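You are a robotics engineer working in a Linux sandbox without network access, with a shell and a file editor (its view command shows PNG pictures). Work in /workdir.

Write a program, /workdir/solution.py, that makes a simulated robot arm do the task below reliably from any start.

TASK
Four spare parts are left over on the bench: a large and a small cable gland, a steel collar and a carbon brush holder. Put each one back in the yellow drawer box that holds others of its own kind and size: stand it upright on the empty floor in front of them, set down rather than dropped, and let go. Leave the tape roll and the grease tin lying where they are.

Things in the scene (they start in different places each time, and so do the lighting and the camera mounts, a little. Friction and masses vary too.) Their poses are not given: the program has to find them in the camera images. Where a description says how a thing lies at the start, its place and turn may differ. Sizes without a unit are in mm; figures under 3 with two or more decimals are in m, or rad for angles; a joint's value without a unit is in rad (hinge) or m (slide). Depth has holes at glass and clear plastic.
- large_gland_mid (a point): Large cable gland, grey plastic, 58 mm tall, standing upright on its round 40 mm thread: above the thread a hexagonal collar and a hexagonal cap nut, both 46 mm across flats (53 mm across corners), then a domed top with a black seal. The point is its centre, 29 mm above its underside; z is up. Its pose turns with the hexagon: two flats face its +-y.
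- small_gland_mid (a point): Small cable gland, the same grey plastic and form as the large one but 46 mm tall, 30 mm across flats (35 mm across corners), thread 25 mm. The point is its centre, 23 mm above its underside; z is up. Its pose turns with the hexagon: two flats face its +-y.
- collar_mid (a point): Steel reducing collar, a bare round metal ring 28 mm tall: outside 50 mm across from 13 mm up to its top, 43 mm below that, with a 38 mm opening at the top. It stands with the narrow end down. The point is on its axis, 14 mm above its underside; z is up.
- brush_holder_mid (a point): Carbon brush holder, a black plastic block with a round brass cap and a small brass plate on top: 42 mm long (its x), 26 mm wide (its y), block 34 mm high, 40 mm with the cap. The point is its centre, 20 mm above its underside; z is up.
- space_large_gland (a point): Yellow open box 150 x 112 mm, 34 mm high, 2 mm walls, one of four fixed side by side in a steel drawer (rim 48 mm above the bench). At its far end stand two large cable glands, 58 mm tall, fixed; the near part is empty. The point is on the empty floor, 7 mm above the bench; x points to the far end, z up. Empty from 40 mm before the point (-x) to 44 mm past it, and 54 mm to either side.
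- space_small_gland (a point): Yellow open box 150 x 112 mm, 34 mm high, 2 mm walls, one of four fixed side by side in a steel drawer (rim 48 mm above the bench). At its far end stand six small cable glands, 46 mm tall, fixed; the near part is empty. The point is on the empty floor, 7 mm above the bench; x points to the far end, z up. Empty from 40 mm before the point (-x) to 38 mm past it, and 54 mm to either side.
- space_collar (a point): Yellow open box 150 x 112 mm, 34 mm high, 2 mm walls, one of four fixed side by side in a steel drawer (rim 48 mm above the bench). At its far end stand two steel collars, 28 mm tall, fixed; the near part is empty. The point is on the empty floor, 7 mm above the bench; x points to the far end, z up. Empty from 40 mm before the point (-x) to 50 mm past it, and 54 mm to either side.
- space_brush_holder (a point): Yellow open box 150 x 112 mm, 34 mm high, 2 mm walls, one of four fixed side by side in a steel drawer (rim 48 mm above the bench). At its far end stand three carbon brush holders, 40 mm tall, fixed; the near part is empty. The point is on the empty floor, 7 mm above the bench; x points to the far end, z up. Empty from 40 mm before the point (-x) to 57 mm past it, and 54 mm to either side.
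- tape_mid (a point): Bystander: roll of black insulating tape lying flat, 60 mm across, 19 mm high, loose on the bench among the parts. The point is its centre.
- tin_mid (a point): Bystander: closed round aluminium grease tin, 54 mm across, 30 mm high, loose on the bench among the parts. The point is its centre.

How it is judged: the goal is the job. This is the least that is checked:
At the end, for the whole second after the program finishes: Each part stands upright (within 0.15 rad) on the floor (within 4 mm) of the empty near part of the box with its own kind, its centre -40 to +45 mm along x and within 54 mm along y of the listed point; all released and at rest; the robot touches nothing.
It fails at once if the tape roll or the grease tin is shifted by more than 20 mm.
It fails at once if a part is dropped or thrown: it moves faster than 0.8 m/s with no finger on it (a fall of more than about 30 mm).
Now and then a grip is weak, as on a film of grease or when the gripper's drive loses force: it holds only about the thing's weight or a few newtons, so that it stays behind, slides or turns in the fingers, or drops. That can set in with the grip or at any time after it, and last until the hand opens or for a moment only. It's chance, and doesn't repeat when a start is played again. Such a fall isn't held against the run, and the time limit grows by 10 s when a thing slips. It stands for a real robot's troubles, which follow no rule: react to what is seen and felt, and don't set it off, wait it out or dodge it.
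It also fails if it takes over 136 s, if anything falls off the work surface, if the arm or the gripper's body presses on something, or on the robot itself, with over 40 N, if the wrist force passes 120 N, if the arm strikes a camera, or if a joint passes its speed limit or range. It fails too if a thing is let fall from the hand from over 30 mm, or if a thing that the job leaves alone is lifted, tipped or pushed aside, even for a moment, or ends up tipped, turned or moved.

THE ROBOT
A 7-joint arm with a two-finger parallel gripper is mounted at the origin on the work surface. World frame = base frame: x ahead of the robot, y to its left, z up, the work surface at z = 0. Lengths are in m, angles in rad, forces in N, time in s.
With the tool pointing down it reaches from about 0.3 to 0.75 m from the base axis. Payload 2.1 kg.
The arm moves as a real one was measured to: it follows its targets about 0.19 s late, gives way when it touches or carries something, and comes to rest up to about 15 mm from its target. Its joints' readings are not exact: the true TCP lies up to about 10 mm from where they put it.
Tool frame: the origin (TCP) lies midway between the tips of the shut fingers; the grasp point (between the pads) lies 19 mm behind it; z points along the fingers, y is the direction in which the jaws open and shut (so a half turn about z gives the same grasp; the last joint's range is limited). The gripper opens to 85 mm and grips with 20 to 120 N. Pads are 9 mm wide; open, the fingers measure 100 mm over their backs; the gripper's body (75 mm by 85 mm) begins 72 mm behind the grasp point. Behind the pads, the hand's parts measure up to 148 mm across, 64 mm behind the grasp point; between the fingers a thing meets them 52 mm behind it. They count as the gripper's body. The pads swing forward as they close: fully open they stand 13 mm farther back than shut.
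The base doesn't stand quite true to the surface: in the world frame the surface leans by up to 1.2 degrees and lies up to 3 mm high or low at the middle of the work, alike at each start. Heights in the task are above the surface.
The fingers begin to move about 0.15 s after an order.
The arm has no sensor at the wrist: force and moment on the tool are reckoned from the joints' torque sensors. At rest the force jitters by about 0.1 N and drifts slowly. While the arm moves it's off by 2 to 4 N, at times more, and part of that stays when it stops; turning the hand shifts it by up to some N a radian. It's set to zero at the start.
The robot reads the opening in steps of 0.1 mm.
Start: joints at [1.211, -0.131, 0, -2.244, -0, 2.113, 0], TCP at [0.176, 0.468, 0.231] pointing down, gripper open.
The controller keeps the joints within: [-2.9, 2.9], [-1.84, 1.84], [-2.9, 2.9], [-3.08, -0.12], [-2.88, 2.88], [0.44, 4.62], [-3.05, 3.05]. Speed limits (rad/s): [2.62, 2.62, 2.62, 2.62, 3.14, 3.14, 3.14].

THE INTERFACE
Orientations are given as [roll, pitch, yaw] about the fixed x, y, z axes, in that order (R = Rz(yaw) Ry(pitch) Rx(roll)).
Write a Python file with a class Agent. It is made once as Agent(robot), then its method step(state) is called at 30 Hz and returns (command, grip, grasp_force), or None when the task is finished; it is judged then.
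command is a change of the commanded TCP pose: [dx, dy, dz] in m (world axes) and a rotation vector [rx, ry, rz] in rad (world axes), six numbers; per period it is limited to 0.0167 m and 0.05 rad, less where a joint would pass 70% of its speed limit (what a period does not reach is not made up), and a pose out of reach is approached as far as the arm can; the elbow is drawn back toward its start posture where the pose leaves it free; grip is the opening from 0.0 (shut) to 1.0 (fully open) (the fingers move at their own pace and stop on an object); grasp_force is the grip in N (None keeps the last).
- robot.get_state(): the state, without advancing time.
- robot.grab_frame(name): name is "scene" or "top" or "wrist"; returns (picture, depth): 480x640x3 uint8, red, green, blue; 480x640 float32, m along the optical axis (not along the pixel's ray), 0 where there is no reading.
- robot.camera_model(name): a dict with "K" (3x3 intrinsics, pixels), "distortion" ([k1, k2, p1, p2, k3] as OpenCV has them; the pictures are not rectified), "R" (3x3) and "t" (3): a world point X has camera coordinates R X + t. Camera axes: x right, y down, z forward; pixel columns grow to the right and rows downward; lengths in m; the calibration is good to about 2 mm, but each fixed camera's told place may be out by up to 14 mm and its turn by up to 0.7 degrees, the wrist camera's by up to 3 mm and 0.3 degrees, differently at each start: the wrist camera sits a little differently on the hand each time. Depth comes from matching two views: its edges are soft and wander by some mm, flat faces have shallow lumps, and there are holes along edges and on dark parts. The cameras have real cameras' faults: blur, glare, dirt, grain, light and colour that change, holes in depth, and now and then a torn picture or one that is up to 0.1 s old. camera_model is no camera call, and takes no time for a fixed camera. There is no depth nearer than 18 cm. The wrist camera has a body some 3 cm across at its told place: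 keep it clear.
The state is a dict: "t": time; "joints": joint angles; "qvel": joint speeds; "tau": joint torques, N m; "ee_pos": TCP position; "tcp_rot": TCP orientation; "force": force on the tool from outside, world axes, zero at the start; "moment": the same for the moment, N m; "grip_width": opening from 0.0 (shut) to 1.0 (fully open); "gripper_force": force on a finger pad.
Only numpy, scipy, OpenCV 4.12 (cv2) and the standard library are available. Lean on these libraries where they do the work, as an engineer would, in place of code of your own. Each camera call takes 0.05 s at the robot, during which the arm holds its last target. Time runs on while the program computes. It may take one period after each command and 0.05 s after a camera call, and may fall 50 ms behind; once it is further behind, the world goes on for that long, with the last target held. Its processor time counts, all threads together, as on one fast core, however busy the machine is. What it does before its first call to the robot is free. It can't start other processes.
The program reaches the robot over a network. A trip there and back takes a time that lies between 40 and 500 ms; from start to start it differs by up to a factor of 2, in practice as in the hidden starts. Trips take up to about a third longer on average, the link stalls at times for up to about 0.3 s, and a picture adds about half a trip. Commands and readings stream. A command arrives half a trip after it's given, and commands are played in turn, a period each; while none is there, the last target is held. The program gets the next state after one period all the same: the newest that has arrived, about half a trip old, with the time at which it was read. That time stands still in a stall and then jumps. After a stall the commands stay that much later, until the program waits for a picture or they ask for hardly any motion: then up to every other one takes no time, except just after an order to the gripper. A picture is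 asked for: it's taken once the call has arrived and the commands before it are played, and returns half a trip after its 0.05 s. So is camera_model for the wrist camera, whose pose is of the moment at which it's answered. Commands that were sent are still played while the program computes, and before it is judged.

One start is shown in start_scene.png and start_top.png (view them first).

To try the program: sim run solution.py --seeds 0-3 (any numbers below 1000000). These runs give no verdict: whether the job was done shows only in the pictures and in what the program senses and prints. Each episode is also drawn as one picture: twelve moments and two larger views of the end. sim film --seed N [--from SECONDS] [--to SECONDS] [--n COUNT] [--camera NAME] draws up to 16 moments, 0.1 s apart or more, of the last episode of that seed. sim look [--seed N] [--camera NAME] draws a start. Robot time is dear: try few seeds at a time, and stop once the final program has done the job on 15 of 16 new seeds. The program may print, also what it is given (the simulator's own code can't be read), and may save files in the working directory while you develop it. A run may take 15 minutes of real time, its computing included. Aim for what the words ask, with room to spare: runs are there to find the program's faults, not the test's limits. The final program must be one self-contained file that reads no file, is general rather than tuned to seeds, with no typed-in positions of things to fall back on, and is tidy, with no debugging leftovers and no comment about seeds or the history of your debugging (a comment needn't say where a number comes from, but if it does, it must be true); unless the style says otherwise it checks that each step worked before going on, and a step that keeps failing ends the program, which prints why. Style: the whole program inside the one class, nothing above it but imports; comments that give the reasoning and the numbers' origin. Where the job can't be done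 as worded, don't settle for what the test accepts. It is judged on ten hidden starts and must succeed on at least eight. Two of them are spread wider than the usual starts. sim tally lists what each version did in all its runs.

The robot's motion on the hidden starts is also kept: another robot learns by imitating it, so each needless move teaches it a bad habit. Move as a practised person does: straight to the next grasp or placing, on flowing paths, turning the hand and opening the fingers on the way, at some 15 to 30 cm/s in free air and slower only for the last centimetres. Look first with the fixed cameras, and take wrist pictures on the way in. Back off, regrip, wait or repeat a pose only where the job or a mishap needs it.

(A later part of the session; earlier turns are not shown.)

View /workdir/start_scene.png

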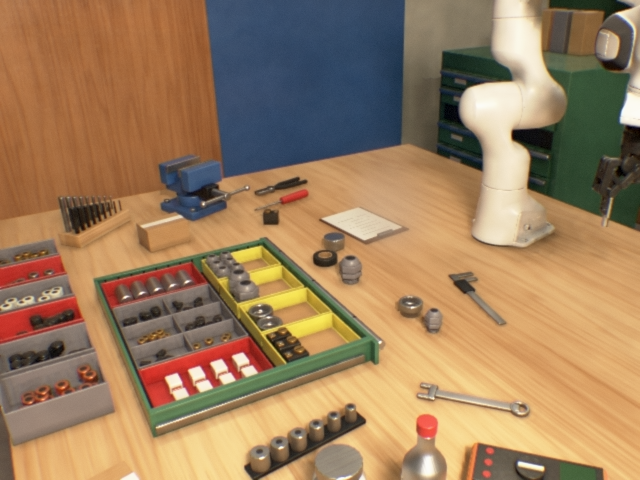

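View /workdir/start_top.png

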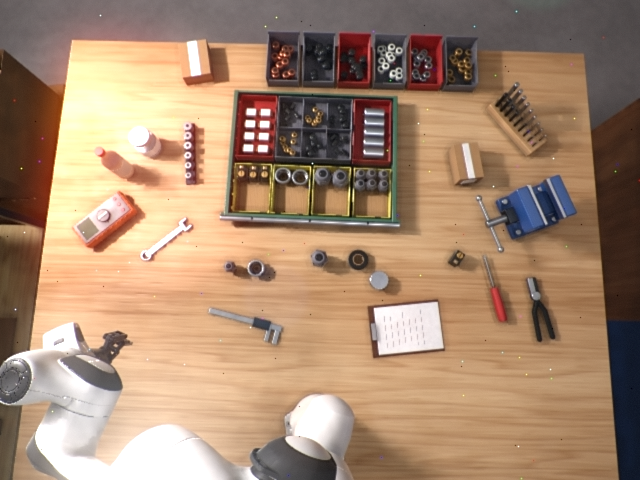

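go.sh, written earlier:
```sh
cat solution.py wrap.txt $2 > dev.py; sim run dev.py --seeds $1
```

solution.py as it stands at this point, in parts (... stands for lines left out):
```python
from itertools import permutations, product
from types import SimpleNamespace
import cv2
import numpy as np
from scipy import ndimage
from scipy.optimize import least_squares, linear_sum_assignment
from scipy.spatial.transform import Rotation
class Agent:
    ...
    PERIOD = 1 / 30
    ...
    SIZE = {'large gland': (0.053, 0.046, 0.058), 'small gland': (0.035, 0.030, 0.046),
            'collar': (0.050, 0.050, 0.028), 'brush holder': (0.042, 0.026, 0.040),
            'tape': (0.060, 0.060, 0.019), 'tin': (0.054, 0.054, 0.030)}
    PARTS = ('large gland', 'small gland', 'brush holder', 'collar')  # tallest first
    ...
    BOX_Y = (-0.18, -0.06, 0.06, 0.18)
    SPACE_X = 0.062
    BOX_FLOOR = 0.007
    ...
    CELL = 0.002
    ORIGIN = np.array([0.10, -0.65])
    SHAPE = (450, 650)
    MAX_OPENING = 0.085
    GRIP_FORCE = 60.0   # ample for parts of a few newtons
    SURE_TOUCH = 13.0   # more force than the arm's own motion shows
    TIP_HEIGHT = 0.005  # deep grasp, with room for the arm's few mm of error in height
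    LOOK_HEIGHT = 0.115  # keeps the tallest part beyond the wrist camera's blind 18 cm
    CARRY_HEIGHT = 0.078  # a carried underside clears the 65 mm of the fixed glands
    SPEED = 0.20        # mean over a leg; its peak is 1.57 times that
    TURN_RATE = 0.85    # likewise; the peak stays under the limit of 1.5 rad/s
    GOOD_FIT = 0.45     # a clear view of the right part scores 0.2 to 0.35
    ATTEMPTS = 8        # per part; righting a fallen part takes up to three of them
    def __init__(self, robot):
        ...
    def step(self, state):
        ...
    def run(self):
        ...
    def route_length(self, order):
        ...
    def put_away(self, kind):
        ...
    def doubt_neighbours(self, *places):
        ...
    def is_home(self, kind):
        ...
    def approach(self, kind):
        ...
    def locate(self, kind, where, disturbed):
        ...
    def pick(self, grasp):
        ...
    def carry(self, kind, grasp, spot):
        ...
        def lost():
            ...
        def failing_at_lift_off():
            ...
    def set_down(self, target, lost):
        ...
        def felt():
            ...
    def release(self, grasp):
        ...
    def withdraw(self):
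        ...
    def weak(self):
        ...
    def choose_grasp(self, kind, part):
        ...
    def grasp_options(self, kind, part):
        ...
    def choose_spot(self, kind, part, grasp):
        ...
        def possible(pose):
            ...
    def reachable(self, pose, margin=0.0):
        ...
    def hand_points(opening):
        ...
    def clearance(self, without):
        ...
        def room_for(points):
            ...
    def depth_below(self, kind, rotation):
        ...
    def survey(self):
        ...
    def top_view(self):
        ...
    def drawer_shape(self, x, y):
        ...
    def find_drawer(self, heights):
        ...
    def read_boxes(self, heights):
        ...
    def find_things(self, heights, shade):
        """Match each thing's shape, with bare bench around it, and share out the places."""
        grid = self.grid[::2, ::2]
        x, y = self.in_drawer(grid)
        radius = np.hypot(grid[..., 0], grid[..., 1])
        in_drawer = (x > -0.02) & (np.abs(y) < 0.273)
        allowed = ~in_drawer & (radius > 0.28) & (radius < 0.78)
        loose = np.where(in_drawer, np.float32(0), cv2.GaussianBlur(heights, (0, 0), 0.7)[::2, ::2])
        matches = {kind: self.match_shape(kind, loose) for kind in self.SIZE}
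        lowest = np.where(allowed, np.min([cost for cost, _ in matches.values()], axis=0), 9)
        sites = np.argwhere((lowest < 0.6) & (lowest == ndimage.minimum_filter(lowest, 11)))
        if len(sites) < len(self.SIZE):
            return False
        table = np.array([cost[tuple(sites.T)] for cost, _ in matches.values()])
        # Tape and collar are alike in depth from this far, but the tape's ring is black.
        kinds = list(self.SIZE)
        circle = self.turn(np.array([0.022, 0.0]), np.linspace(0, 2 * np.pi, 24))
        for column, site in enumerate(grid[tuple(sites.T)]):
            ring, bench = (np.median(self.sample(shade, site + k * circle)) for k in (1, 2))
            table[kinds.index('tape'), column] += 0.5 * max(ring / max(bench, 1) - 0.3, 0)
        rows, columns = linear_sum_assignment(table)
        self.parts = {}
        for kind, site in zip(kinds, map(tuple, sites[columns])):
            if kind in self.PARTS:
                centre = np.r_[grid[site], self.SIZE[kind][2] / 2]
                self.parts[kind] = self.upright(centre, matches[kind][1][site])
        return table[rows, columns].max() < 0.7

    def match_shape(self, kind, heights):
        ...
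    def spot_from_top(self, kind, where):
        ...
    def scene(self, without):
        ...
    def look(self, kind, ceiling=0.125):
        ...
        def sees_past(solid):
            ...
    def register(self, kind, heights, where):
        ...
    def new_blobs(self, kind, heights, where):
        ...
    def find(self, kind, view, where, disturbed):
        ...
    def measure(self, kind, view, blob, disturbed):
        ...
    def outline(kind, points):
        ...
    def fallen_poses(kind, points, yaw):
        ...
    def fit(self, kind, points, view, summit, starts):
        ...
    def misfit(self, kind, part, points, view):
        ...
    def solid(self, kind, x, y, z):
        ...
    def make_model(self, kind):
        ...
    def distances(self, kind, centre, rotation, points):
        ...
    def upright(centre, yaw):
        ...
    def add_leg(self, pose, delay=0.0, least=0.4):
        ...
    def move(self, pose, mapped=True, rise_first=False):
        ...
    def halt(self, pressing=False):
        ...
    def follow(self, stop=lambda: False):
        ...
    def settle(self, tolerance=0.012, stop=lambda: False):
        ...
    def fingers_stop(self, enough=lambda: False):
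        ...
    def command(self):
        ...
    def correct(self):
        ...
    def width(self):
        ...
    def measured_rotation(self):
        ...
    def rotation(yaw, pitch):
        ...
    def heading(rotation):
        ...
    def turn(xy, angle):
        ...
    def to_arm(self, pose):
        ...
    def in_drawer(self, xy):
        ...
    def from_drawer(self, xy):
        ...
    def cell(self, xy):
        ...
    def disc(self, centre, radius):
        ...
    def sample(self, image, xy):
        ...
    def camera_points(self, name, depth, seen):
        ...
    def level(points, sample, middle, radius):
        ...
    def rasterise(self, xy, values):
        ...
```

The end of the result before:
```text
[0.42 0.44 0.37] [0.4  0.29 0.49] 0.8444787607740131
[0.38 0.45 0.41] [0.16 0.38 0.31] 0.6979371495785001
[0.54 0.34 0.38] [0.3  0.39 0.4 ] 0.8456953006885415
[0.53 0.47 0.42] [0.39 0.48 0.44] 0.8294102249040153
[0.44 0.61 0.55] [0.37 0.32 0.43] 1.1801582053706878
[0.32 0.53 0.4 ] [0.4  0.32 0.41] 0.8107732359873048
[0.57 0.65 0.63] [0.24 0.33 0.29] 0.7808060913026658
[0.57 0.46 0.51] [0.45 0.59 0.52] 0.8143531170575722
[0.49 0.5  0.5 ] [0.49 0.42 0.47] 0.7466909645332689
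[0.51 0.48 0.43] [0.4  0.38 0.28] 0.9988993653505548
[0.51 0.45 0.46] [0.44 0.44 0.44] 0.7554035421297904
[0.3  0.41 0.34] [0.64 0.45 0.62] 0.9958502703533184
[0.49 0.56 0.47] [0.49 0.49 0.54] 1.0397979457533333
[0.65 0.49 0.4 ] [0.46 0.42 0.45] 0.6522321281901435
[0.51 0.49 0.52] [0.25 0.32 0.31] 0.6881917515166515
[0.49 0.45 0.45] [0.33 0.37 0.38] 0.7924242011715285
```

```bash
cd /workdir; sed -i 's/+= 0.5 \* max(ring/+= 0.8 * max(ring/; s/table\[rows, columns\].max() < 0.7/table[rows, columns].max() < 0.8/' solution.py; rm data/r*.pkl; sh go.sh 16-21 | cut -c1-150; sh go.sh 9-10 drop.txt | cut -c1-150
```

```text
seed 16: ran (43.38 s, 0.91 s of it while the program computed)
  peaks (forces smoothed over 0.04 s; joint_speed as a share of its limit): {'wrist_N': 10.03, 'joint_speed': 0.34}
  printed:
    3.3  see small gland [499.1 141.4  23.4] tilt 0.00 mf [0.27] True up [0. 0. 1.] shift [14. 12.] inbox [-117.6  425.2]
    5.0  pick True yaw -0.42 pitch 0.00 open 54 room 15 w 30.8 F 60 err [2.5 0.7 1.1] [-3.2  1.1 -0.8]
    9.1  down w 29.4 F 59 err [-2.2  5.1  0.5] [-4.8  2.7  6.2]
    10.2  see small gland [ 603.4 -283.    30.5] tilt 0.00 mf [0.24] False up [0. 0. 1.] shift [12.  2.] inbox [-2.2  3.7]
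    12.2  see large gland [ 343.2 -426.8   29.3] tilt 0.00 mf [0.29] True up [0. 0. 1.] shift [16.  4.] inbox [-258.6 -506.9]
    14.1  pick True yaw -0.90 pitch 0.00 open 70 room 30 w 50.0 F 63 err [ 1.  -1.9  4.5] [-3.1  2.2 -0.9]
    18.8  down w 50.0 F 64 err [-2.3 -2.5 -0.3] [-5.4  0.9  4.1]
    19.8  see large gland [615.   67.4  36.1] tilt 0.00 mf [0.27] False up [0. 0. 1.] shift [14. 10.] inbox [ 0.2 -5.7]
    21.1  see collar [485.6  68.   13.7] tilt 0.00 mf [0.32] True up [0. 0. 1.] shift [16.  8.] inbox [-129.2  231.5]
    23.1  pick True yaw -0.14 pitch 0.00 open 74 room 33 w 44.9 F 62 err [1.8 2.4 2.2] [-4.3  0.9 -0.9]
    26.2  down w 44.9 F 62 err [-6.9  1.4 -2. ] [-4.2  1.5  4.6]
    27.3  see collar [ 606.6 -166.6   20.8] tilt 0.00 mf [0.28] False up [0. 0. 1.] shift [14.  6.] inbox [-2.1  0.1]
    28.9  see brush holder [ 440.1 -300.5   20. ] tilt 0.00 mf [0.29] True up [0. 0. 1.] shift [12.  4.] inbox [-165.1 -258. ]
    30.8  pick True yaw 0.44 pitch 0.00 open 66 room 43 w 39.3 F 63 err [ 1.3 -1.   3.8] [-2.9 -0.5 -1.3]
    32.5  down w 41.0 F 24 err [-2.7  1.6 -6.2] [-2.5 -1.   3.6]
    Looking again at the brush holder, which slipped.
    34.3  see brush holder [ 437.  -314.5   20.1] tilt 0.00 mf [0.28] True up [0. 0. 1.] shift [14. 18.] inbox [-167.8 -272.1]
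    36.3  pick True yaw 0.41 pitch 0.00 open 66 room 45 w 39.2 F 63 err [-0.2 -1.   4. ] [-2.8  0.4 -0.6]
    40.2  down w 39.2 F 64 err [-3.5  0.2 -0.8] [-4.8  0.5  5. ]
    41.5  see brush holder [614.2 -48.7  27.1] tilt 0.00 mf [0.28] False up [0. 0. 1.] shift [14.  6.] inbox [ 2.4 -1.8]
    All four parts stand in their boxes.
    /workdir/data/rcbfe.pkl
seed 17: ran (34.16 s, 0.78 s of it while the program computed)
  peaks (forces smoothed over 0.04 s; joint_speed as a share of its limit): {'wrist_N': 11.95, 'joint_speed': 0.38}
  printed:
    3.3  see large gland [415.1  55.9  29.5] tilt 0.00 mf [0.29] True up [0. 0. 1.] shift [ 18. -16.] inbox [-194.9  -33.4]
    5.0  pick True yaw -0.44 pitch 0.00 open 70 room 53 w 50.4 F 63 err [ 2.9 -0.4  2.2] [ 1.5 -0.7  0.6]
    8.1  down w 50.4 F 66 err [-6.3 -1.2 -0.7] [-8.9 -1.8 27.8]
    9.1  see large gland [606.8  85.   36.6] tilt 0.00 mf [0.26] False up [0. 0. 1.] shift [ 20. -14.] inbox [-3.7 -1. ]
    10.5  see collar [481.2 -26.6  13.8] tilt 0.00 mf [0.3] True up [0. 0. 1.] shift [ 20. -16.] inbox [-127.3    5.3]
    12.4  pick True yaw -0.08 pitch 0.00 open 74 room 33 w 44.9 F 62 err [ 1.7 -1.3  3.1] [ 2.   0.  -0.6]
    14.9  down w 44.9 F 63 err [-4.1  0.6 -2.2] [-0.6 -0.1  8.6]
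    16.2  see collar [606.7 -34.1  20.9] tilt 0.00 mf [0.25] False up [0. 0. 1.] shift [ 18. -16.] inbox [-1.8 -0.1]
    18.3  see small gland [ 490.1 -338.9   23.7] tilt 0.00 mf [0.27] True up [0. 0. 1.] shift [ 16. -22.] inbox [-113.1 -186.8]
    20.1  pick True yaw 0.31 pitch 0.00 open 54 room 53 w 31.1 F 61 err [ 1.6 -1.2  1.1] [-0.4  0.1  0.2]
    23.0  down w 31.1 F 63 err [-3.1 -0.   0.4] [-2.   0.3 14.6]
    24.1  see small gland [ 607.3 -155.4   30.6] tilt 0.00 mf [0.24] False up [0. 0. 1.] shift [ 16. -20.] inbox [ 0.9 -1.3]
    25.8  see brush holder [ 368.4 -177.7   20.2] tilt 0.00 mf [0.27] True up [0. 0. 1.] shift [ 36. -22.] inbox [-237.6 -387.8]
    27.6  pick True yaw 0.72 pitch 0.00 open 66 room 71 w 39.5 F 62 err [ 0.8 -3.2  2.5] [ 0.4  0.4 -0.2]
    31.6  down w 39.5 F 65 err [-2.  -2.7 -0.7] [-1.5 -1.8 18.4]
    32.6  see brush holder [617.9 201.5  27.2] tilt 0.00 mf [0.26] False up [0. 0. 1.] shift [ 20. -12.] inbox [ 5.4 -4.3]
    All four parts stand in their boxes.
    /workdir/data/r21c7.pkl
seed 18: ran (33.42 s, 0.77 s of it while the program computed)
  peaks (forces smoothed over 0.04 s; joint_speed as a share of its limit): {'wrist_N': 10.98, 'joint_speed': 0.35}
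  printed:
    2.2  see small gland [342.8 261.8  23.4] tilt 0.00 mf [0.29] True up [0. 0. 1.] shift [ 6. -4.] inbox [-256.1  438.2]
    4.5  pick True yaw 0.34 pitch 0.00 open 54 room 29 w 30.8 F 59 err [1.9 1.  2.4] [ 1.   0.6 -0.8]
    9.0  down w 30.8 F 65 err [-5.6  5.2  0.2] [-7.9  2.2 42. ]
    10.1  see small gland [ 566.6 -188.4   30.5] tilt 0.00 mf [0.26] False up [0. 0. 1.] shift [  0. -14.] inbox [-2.8  3.9]
    11.4  see brush holder [ 499.1 -337.5   20.2] tilt 0.00 mf [0.27] True up [0. 0. 1.] shift [  2. -16.] inbox [ -60.3 -269.4]
    13.2  pick True yaw -0.54 pitch 0.00 open 50 room 19 w 23.5 F 60 err [0.7 0.6 1.7] [ 2.6 -0.6 -0.8]
    16.2  down w 23.5 F 61 err [-5.   0.1 -0.2] [-1.6  1.5  9.5]
    17.2  see brush holder [572.4 -76.3  27.1] tilt 0.00 mf [0.26] False up [0. 0. 1.] shift [  2. -12.] inbox [-4.5 -3.9]
    18.8  see large gland [ 399.9 -200.7   29.2] tilt 0.00 mf [0.28] True up [0. 0. 1.] shift [  0. -16.] inbox [-168.4 -259.5]
    20.6  pick True yaw -0.20 pitch 0.00 open 70 room 23 w 50.4 F 63 err [ 1.5 -1.   4.4] [ 2.   1.  -0.4]
    23.8  down w 50.4 F 66 err [-5.8 -0.5 -0.8] [-7.6 -0.4 29.6]
    24.8  see large gland [584.6  43.6  36.4] tilt 0.00 mf [0.3] False up [0. 0. 1.] shift [  2. -10.] inbox [-0.3 -3.4]
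    26.0  see collar [460.7  18.5  13.6] tilt 0.00 mf [0.3] True up [0. 0. 1.] shift [  4. -10.] inbox [-122.3 -156.7]
    27.8  pick True yaw -0.12 pitch 0.00 open 74 room 21 w 45.8 F 65 err [ 2.3 -0.4  2.6] [ 0.7 -0.4 -0.2]
    30.6  down w 45.8 F 65 err [-5.7 -1.6 -1.8] [ 0.9 -0.4  4.3]
    31.6  see collar [590.8 165.5  20.8] tilt 0.00 mf [0.26] False up [0. 0. 1.] shift [ 4. -8.] inbox [-2.2 -1.4]
    All four parts stand in their boxes.
    /workdir/data/rb110.pkl
seed 19: ran (35.83 s, 0.73 s of it while the program computed)
  peaks (forces smoothed over 0.04 s; joint_speed as a share of its limit): {'wrist_N': 10.81, 'joint_speed': 0.53}
  printed:
    3.0  see small gland [558.8 460.   23.4] tilt 0.00 mf [0.27] True up [0. 0. 1.] shift [ -2. -14.] inbox [-93.6 253.9]
    4.7  pick True yaw 0.38 pitch 0.00 open 54 room 51 w 31.1 F 60 err [0.2 1.5 0.2] [ 1.6  1.1 -1.2]
    7.9  down w 31.1 F 61 err [-6.4 -2.2  1.6] [-0.8 -0.3  5.3]
    8.9  see small gland [631.6 199.3  30.4] tilt 0.00 mf [0.26] False up [0. 0. 1.] shift [ -2. -18.] inbox [-6.  -2.1]
    10.6  see large gland [488.7 316.5  29.5] tilt 0.00 mf [0.3] True up [0. 0. 1.] shift [  0. -20.] inbox [-155.4  466.7]
    13.0  pick True yaw -0.40 pitch 0.00 open 70 room 40 w 50.3 F 64 err [2.3 0.2 5. ] [ 1.1  1.4 -1.6]
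    17.4  down w 50.3 F 64 err [ 0.4  0.3 -0.8] [-2.4  1.   3.8]
    18.4  see large gland [ 618.7 -157.9   36.4] tilt 0.00 mf [0.23] False up [0. 0. 1.] shift [ -8. -24.] inbox [1.8 0.6]
    19.9  see collar [ 490.3 -253.1   13.7] tilt 0.00 mf [0.29] True up [0. 0. 1.] shift [-10. -24.] inbox [-121.  -341.9]
    21.8  pick True yaw -0.13 pitch 0.00 open 74 room 27 w 45.9 F 62 err [ 0.3 -1.6  4.7] [ 1.5  0.6 -3.8]
    25.4  down w 45.9 F 62 err [-5.8 -0.5 -1.5] [-1.3  0.6  1.2]
    26.5  see collar [631.2  77.9  21. ] tilt 0.00 mf [0.28] False up [0. 0. 1.] shift [ -4. -22.] inbox [ 0.7 -3.4]
    28.0  see brush holder [464.4  83.4  20.2] tilt 0.00 mf [0.28] True up [0. 0. 1.] shift [ -2. -20.] inbox [-166.2  112.6]
    29.9  pick True yaw 0.50 pitch 0.00 open 66 room 31 w 39.6 F 62 err [2.1 2.8 2.5] [-0.2  0.  -3.3]
    33.1  down w 39.6 F 62 err [-1.  -0.1 -1.5] [-1.2 -0.   4.5]
    34.2  see brush holder [625.  -40.1  27.2] tilt 0.00 mf [0.26] False up [0. 0. 1.] shift [ -6. -22.] inbox [ 1.2 -1.4]
    All four parts stand in their boxes.
    /workdir/data/r2d67.pkl
seed 20: ran (44.42 s, 1.18 s of it while the program computed)
  peaks (forces smoothed over 0.04 s; joint_speed as a share of its limit): {'wrist_N': 11.72, 'joint_speed': 0.4}
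  printed:
    2.9  see large gland [420.2 164.4  29.5] tilt 0.00 mf [0.26] True up [0. 0. 1.] shift [10.  8.] inbox [-207.5  149.1]
    5.0  pick True yaw 0.22 pitch 0.00 open 70 room 26 w 50.7 F 62 err [ 3.4 -0.  -0. ] [ 2.6 -1.2  0.1]
    8.2  down w 50.7 F 63 err [-2.6  1.3 -0.5] [ 1.2 -1.4  6.7]
    9.2  see large gland [626.1  18.9  36.4] tilt 0.00 mf [0.27] False up [0. 0. 1.] shift [10.  6.] inbox [-2.1  2.9]
    10.7  see collar [492.  128.2  13.7] tilt 0.00 mf [0.3] True up [0. 0. 1.] shift [12. 10.] inbox [-135.9  232.7]
    12.5  pick True yaw -0.05 pitch 0.00 open 74 room 30 w 45.9 F 61 err [ 2.3 -0.1  3.4] [ 2.5 -1.1 -2.3]
    15.6  down w 45.9 F 62 err [-6.8  0.4 -1.4] [0.7 0.  6.3]
    16.6  see collar [ 625.7 -102.7   20.9] tilt 0.00 mf [0.3] False up [0. 0. 1.] shift [8. 6.] inbox [-3.   1.3]
    18.2  see small gland [ 407.8 -160.1   23.4] tilt 0.00 mf [0.3] True up [0. 0. 1.] shift [26.  4.] inbox [-221.1 -295.3]
    20.0  pick True yaw -0.11 pitch 0.00 open 54 room 17 w 31.0 F 61 err [ 0.9 -2.1  2.6] [ 3.5 -1.3  0.5]
    23.9  down w 31.0 F 61 err [ 1.7 -0.7 -0.3] [ 2.1 -1.2  6. ]
    24.9  see small gland [631.3 132.6  30.5] tilt 0.00 mf [0.24] False up [0. 0. 1.] shift [10. 10.] inbox [ 3.5 -3.4]
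    26.5  see brush holder [477.6 240.9  20.2] tilt 0.00 mf [0.31] True up [0. 0. 1.] shift [12. 14.] inbox [-149.9  465.5]
    28.4  pick True yaw 1.20 pitch 0.00 open 50 room 30 w 23.4 F 60 err [0.4 1.  3.2] [-0.1  1.8  0.7]
    30.1  down w 25.4 F 17 err [-2.2 -2.7 -7.9] [ 0.6 -0.3  3.1]
    Looking again at the brush holder, which slipped.
    31.9  see brush holder [478.3 239.7  20.2] tilt 0.00 mf [0.27] True up [0. 0. 1.] shift [10. 14.] inbox [-149.1  464.3]
    33.9  pick True yaw 1.19 pitch 0.00 open 50 room 29 w 23.4 F 60 err [-0.8  0.4  3.4] [-0.6 -1.4  0. ]
    Looking again at the brush holder, which slipped.
    35.9  see brush holder [490.2 222.8  20.2] tilt 0.00 mf [0.25] True up [0. 0. 1.] shift [12. 14.] inbox [-137.3  447.3]
    37.7  pick True yaw 0.93 pitch 0.00 open 50 room 19 w 23.6 F 60 err [ 1.2 -0.1  0.6] [-0.7 -0.2  0.7]
    41.7  down w 23.6 F 67 err [-6.7  5.3  0.2] [-8.6  4.8 46.6]
    42.8  see brush holder [ 629.5 -218.9   27.1] tilt 0.00 mf [0.3] False up [0. 0. 1.] shift [8. 4.] inbox [0.4 5.1]
    All four parts stand in their boxes.
    /workdir/data/r96b5.pkl
seed 21: ran (33.82 s, 0.69 s of it while the program computed)
  peaks (forces smoothed over 0.04 s; joint_speed as a share of its limit): {'wrist_N': 13.4, 'joint_speed': 0.41}
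  printed:
    2.2  see brush holder [404.5 429.8  20.2] tilt 0.00 mf [0.29] True up [0. 0. 1.] shift [ 10. -18.] inbox [-177.7  498.1]
    3.9  pick True yaw -0.11 pitch 0.00 open 50 room 70 w 23.7 F 60 err [ 0.5  0.5 -0.8] [ 1.3 -1.2 -1.3]
    8.2  down w 23.7 F 65 err [-4.8  1.5  0.2] [-11.4   1.3  34.2]
    9.2  see brush holder [545.8 -79.1  27.2] tilt 0.00 mf [0.28] False up [0. 0. 1.] shift [ -6. -16.] inbox [-1.5  0.2]
    10.8  see large gland [ 457.1 -293.    29.3] tilt 0.00 mf [0.28] True up [0. 0. 1.] shift [ -8. -20.] inbox [ -75.2 -459.3]
    12.6  pick True yaw 0.19 pitch 0.00 open 70 room 27 w 50.7 F 64 err [ 0.7 -1.   3.9] [-0.1  0.  -1.2]
    16.9  down w 50.7 F 64 err [-1.3 -1.6 -0.4] [-1.1 -1.   5.8]
    17.8  see large gland [565.4 158.2  36.4] tilt 0.00 mf [0.26] False up [0. 0. 1.] shift [ -6. -14.] inbox [ 1.6 -1.7]
    19.4  see small gland [349.1 234.3  23.5] tilt 0.00 mf [0.29] True up [0. 0. 1.] shift [14.  0.] inbox [-219.5  -60.8]
    21.2  pick True yaw 0.12 pitch 0.00 open 54 room 26 w 31.0 F 60 err [0.5 1.2 2.7] [ 0.8 -0.8 -0.3]
    24.2  down w 31.0 F 61 err [ 0.1 -0.6  0. ] [-0.1 -0.1  3.7]
    25.1  see small gland [573.7 279.   30.5] tilt 0.00 mf [0.29] False up [0. 0. 1.] shift [ -6. -12.] inbox [ 1.5 -0.6]
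    26.7  see collar [412.7 165.2  13.8] tilt 0.00 mf [0.3] True up [0. 0. 1.] shift [ -4. -16.] inbox [-151.2  114.7]
    28.5  pick True yaw 0.03 pitch 0.00 open 74 room 44 w 44.7 F 61 err [ 1.8 -0.3  2.6] [ 0.7 -1.2 -1.2]
    31.2  down w 44.7 F 65 err [-5.1 -0.2 -0.8] [-4.7 -0.7 26.8]
    32.2  see collar [553.4  41.5  20.9] tilt 0.00 mf [0.29] False up [0. 0. 1.] shift [ -6. -14.] inbox [-2.3  1. ]
    All four parts stand in their boxes.
    /workdir/data/rfdcf.pkl
seed 16 drawn, picture: /workdir/pics/film_36_16.png
seed 17 drawn, picture: /workdir/pics/film_36_17.png
seed 18 drawn, picture: /workdir/pics/film_36_18.png
seed 19 drawn, picture: /workdir/pics/film_36_19.png
seed 20 drawn, picture: /workdir/pics/film_36_20.png
seed 21 drawn, picture: /workdir/pics/film_36_21.png
6 run
seed 9: ran (91.69 s, 2.1 s of it while the program computed)
  peaks (forces smoothed over 0.04 s; joint_speed as a share of its limit): {'wrist_N': 10.66, 'joint_speed': 0.7}
  printed:
    2.7  see collar [489.5 346.2  13.8] tilt 0.00 mf [0.28] True up [0. 0. 1.] shift [-8. -2.] inbox [-149.3  319.4]
    4.4  pick True yaw 0.17 pitch 0.00 open 74 room 42 w 46.2 F 62 err [1.  0.6 0.2] [-2.2 -1.4 -1.2]
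    4.4  RIG drop at 5.5
    Looking again at the collar, which slipped.
    7.3  see collar [479.  162.7  13.8] tilt 3.13 mf [0.31] False up [-0.  0. -1.] shift [-6. -8.] inbox [-167.9  136.5]
    8.6  see collar [478.5 165.4  13.8] tilt 3.14 mf [0.29] True up [ 0.  0. -1.] shift [-6. -6.] inbox [-168.3  139.2]
    12.9  pick True yaw 1.60 pitch -0.78 open 74 room 13 w 40.5 F 61 err [2.9 2.4 2.2] [ 0.3 -1.6 -2. ]
    19.5  down w 40.5 F 61 err [-1.5 -0.4 -8.9] [-4.8 -2.6 -0.4]
    Looking again at the collar, which had fallen.
    22.0  see collar [386.9 124.7  21.9] tilt 1.44 mf [0.25] True up [-0.4  0.9  0.1] shift [-4. -6.] inbox [-261.6  102.6]
    24.6  pick True yaw -1.15 pitch -0.72 open 73 room 11 w 42.5 F 61 err [ 5.6  1.5 -1.3] [-4.3 -1.  -2.5]
    28.9  down w 42.5 F 61 err [-1.9  0.9 -6.2] [-4.7 -1.  -2.7]
    Looking again at the collar, which had fallen.
    31.5  see collar [394.  127.1  13.7] tilt 0.00 mf [0.32] True up [0. 0. 1.] shift [-4. -6.] inbox [-254.4  104.7]
    33.9  pick True yaw -0.27 pitch 0.00 open 74 room 15 w 45.0 F 61 err [2.2 0.3 1.1] [-3.4 -1.8 -1.2]
    37.2  down w 45.0 F 63 err [-5.  -0.1 -1.5] [-7.6 -1.  17.5]
    38.6  see collar [650.9  34.6  20.8] tilt 0.00 mf [0.27] False up [0. 0. 1.] shift [ -8. -10.] inbox [-1.8  0.9]
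    39.9  see large gland [526.4 -47.7  29.3] tilt 0.00 mf [0.29] True up [0. 0. 1.] shift [-8. -8.] inbox [-129.9 -195.8]
    41.7  pick True yaw 0.20 pitch 0.00 open 70 room 31 w 50.7 F 63 err [ 2.2 -0.   3.2] [-1.3 -2.  -1.7]
    41.7  RIG drop at 42.2
    Looking again at the large gland, which slipped.
    44.0  see large gland [508.  -17.9  29.2] tilt 0.00 mf [0.3] False up [0. 0. 1.] shift [-6. -6.] inbox [-147.  -165.2]
    45.3  see large gland [510.5 -19.7  29.3] tilt 0.00 mf [0.3] True up [0. 0. 1.] shift [-8. -4.] inbox [-144.6 -167.1]
    47.1  pick True yaw -0.27 pitch 0.00 open 70 room 37 w 50.6 F 63 err [1.5 0.7 5.7] [-1.5 -1.5 -1.6]
    50.0  down w 50.6 F 67 err [-6.  -1.3 -0.7] [-11.5  -4.   24.6]
    50.9  see large gland [647.7 153.4  35.2] tilt 0.00 mf [0.23] False up [0. 0. 1.] shift [-6. -6.] inbox [ 0.2 -0.2]
    52.2  see collar [649.7  33.2  20.6] tilt 0.00 mf [0.3] True up [0. 0. 1.] shift [-8. -8.] inbox [-3.2 -0.4]
    53.7  see small gland [478.1 121.8  23.4] tilt 0.00 mf [0.24] True up [0. 0. 1.] shift [-8. -6.] inbox [-170.7  215.7]
    55.7  pick True yaw -0.50 pitch 0.00 open 54 room 41 w 30.8 F 62 err [-0.3  2.2  5.2] [-2.9 -1.1 -2.5]
    55.7  RIG drop at 56.5
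    Looking again at the small gland, which slipped.
    58.3  see small gland [451.  -71.1  16.8] tilt 1.57 mf [0.29] False up [ 0.6 -0.8 -0. ] shift [ -8. -10.] inbox [-206.3   24.2]
    59.7  see small gland [412.3 -91.2  16.7] tilt 1.56 mf [0.28] True up [ 0.6 -0.8  0. ] shift [ 8. -6.] inbox [-245.8    5.8]
    63.1  pick True yaw -0.92 pitch 0.78 open 57 room 22 w 30.1 F 61 err [ 4.6 -1.6 -1. ] [-4.  -0.8 -3. ]
    67.7  down w 30.1 F 61 err [-4.7 -3.1  1. ] [-7.7  3.4 11.2]
    Looking again at the small gland, which had fallen.
    70.2  see small gland [ 429.8 -108.8   23.2] tilt 0.00 mf [0.25] True up [0. 0. 1.] shift [-6. -6.] inbox [-229.1  -12.5]
    73.3  pick True yaw -0.24 pitch 0.00 open 54 room 48 w 31.1 F 60 err [ 1.4 -2.   0.9] [-4.9 -2.6 -2.3]
    76.4  down w 31.1 F 61 err [-3.4  2.3 -0.9] [-6.2  0.   9.5]
    77.3  see small gland [655.4 -85.   30.4] tilt 0.00 mf [0.25] False up [0. 0. 1.] shift [ -8. -10.] inbox [-2.7  1.2]
    78.5  see collar [649.5  33.3  20.6] tilt 0.00 mf [0.3] True up [0. 0. 1.] shift [ -8. -12.] inbox [-3.3 -0.3]
    81.3  see brush holder [ 531.5 -416.    20. ] tilt 0.00 mf [0.29] True up [0. 0. 1.] shift [-10. -14.] inbox [-141.1 -203.9]
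    84.7  pick True yaw 1.32 pitch 0.00 open 66 room 5 w 39.3 F 62 err [ 3.9 -2.7  3.9] [-0.6 -0.6 -1.2]
    89.0  down w 39.3 F 64 err [-7.4  4.5 -0.9] [-5.8 -0.5 10. ]
    90.0  see brush holder [ 659.9 -202.1   27. ] tilt 0.00 mf [0.26] False up [0. 0. 1.] shift [-10. -12.] inbox [-3.3  4. ]
    All four parts stand in their boxes.
    /workdir/data/re6ae.pkl
seed 10: ran (81.79 s, 2.67 s of it while the program computed)
  peaks (forces smoothed over 0.04 s; joint_speed as a share of its limit): {'wrist_N': 17.25, 'joint_speed': 0.68}
  printed:
    3.1  see large gland [444.1 193.   29.3] tilt 0.00 mf [0.29] True up [0. 0. 1.] shift [10. -6.] inbox [-153.5  160.9]
    4.8  pick True yaw -0.45 pitch 0.00 open 70 room 33 w 50.3 F 62 err [2.8 0.5 1.3] [-0.5  1.  -1. ]
    4.8  RIG drop at 5.5
    Looking again at the large gland, which slipped.
    7.3  see large gland [401.9 222.3  26.3] tilt 1.56 mf [0.32] False up [-0.8 -0.6  0. ] shift [10. -8.] inbox [-197.6  187.4]
    8.9  see large gland [337.  286.1  26.4] tilt 1.57 mf [0.3] False up [-0.8 -0.6 -0. ] shift [26. -2.] inbox [-266.4  246.9]
    11.4  pick True yaw 0.64 pitch 0.00 open 72 room 86 w 49.9 F 61 err [ 0.9 -0.   4.6] [-0.5  0.6 -0.9]
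    15.0  down w 49.9 F 63 err [-4.6 -1.7 -1. ] [-1.9 -3.7 11.6]
    Looking again at the large gland, which had fallen.
    16.6  see large gland [344.1 277.5  26.1] tilt 1.58 mf [0.3] True up [-0.8  0.6 -0. ] shift [26. -2.] inbox [-258.7  238.7]
    19.3  pick True yaw -0.68 pitch -0.79 open 74 room 57 w 49.2 F 62 err [2.7 1.9 3.4] [1.4 0.2 0.2]
    23.3  down w 49.2 F 62 err [ -0.2   2.1 -10.4] [ 0.7 -0.5 -0.8]
    Looking again at the large gland, which had fallen.
    25.7  see large gland [342.  293.2  29.3] tilt 0.00 mf [0.29] True up [0. 0. 1.] shift [26. -2.] inbox [-261.9  254.3]
    27.5  pick True yaw -0.50 pitch 0.00 open 70 room 64 w 50.4 F 61 err [1.5 1.4 3.3] [ 1.7  1.8 -1.2]
    31.0  down w 50.4 F 63 err [-2.5  0.  -0.4] [-10.7   1.3  30.9]
    32.0  see large gland [584.2  22.   36.3] tilt 0.00 mf [0.28] False up [0. 0. 1.] shift [ 8. -6.] inbox [-2.8 -0.8]
    33.6  see collar [424.3 -33.7  13.5] tilt 0.00 mf [0.31] True up [0. 0. 1.] shift [10. -6.] inbox [-158.8 -186.6]
    35.5  pick True yaw -0.11 pitch 0.00 open 74 room 33 w 45.8 F 60 err [ 1.4 -2.1  3.4] [-1.3  0.1 -1.1]
    35.5  RIG drop at 36.7
    Looking again at the collar, which slipped.
    38.2  see collar [608.7 167.4  20.6] tilt 0.00 mf [0.27] True up [0. 0. 1.] shift [ 8. -6.] inbox [12.4 25.8]
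    39.6  see brush holder [516.5 292.2  20. ] tilt 0.00 mf [0.29] True up [0. 0. 1.] shift [10. -4.] inbox [-87.7 384.5]
    41.7  pick True yaw 0.25 pitch 0.00 open 66 room 17 w 39.5 F 62 err [ 1.1 -1.7  5. ] [-0.3 -0.5 -1.6]
    41.7  RIG drop at 43.2
    Looking again at the brush holder, which slipped.
    44.9  NOT FOUND brush holder [1.82]
    45.3  see brush holder [ 425.9 -201.    17.5] tilt 1.56 mf [1.89, 0.49] False up [-0.3  1.   0. ] shift [  8. -10.] inbox [-146.5 -113.6]
    47.1  see brush holder [545.7   8.1  54.4] tilt 1.10 mf [0.28] False up [-0.9  0.2  0.5] shift [  8. -12.] inbox [-40.3 102.8]
    50.0  pick True yaw -0.28 pitch 0.00 open 68 room 3 w 39.3 F 61 err [-0.3 -1.   2.4] [ 0.8  2.4 -1.5]
    53.3  down w 39.3 F 62 err [-6.8 -0.9 -0.3] [0.4 1.1 4.9]
    Looking again at the brush holder, which had fallen.
    54.9  see brush holder [410.6 -27.9  13.2] tilt 1.58 mf [0.3] True up [ 0.1  1.  -0. ] shift [ 4. -8.] inbox [-172.8   58.2]
    57.6  pick True yaw -1.70 pitch -0.79 open 65 room 21 w 39.5 F 61 err [ 5.  -0.9  1.9] [ 1.1 -2.7  0.1]
    61.6  down w 39.5 F 62 err [  1.    0.8 -10.3] [ 0.1 -2.7  7.9]
    Looking again at the brush holder, which had fallen.
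    63.9  see brush holder [418.3 -20.9  20. ] tilt 0.00 mf [0.27] True up [0. 0. 1.] shift [  6. -12.] inbox [-165.6   65.7]
    67.1  pick True yaw -0.13 pitch 0.00 open 50 room 35 w 23.7 F 60 err [2.6 0.3 0.5] [ 0.9  1.6 -1.4]
    69.8  down w 23.7 F 61 err [-6.3 -0.8 -1.1] [-3.8  1.3  8.9]
    70.8  see brush holder [ 581.6 -101.3   27. ] tilt 0.00 mf [0.28] False up [0. 0. 1.] shift [  8. -10.] inbox [ 2.5 -4. ]
    72.0  see large gland [599.2  -4.6  36.2] tilt 0.00 mf [0.29] True up [0. 0. 1.] shift [  8. -12.] inbox [ 13.9 -26.5]
    74.2  see small gland [ 422.3 -304.1   23.3] tilt 0.00 mf [0.31] True up [0. 0. 1.] shift [ 10. -14.] inbox [-143.5  -96.7]
    76.1  pick True yaw -0.54 pitch 0.00 open 54 room 28 w 31.1 F 60 err [ 0.8 -1.   0.8] [-0.4  1.9  0.9]
    79.0  down w 31.1 F 60 err [-2.7  0.6 -0.3] [0.4 0.1 4.1]
    79.9  see small gland [ 569.1 -220.2   30.4] tilt 0.00 mf [0.24] False up [0. 0. 1.] shift [  8. -12.] inbox [-2.3 -3.5]
    All four parts stand in their boxes.
    /workdir/data/rb75e.pkl
seed 9 drawn, picture: /workdir/pics/film_38_9.png
seed 10 drawn, picture: /workdir/pics/film_38_10.png
2 run
```

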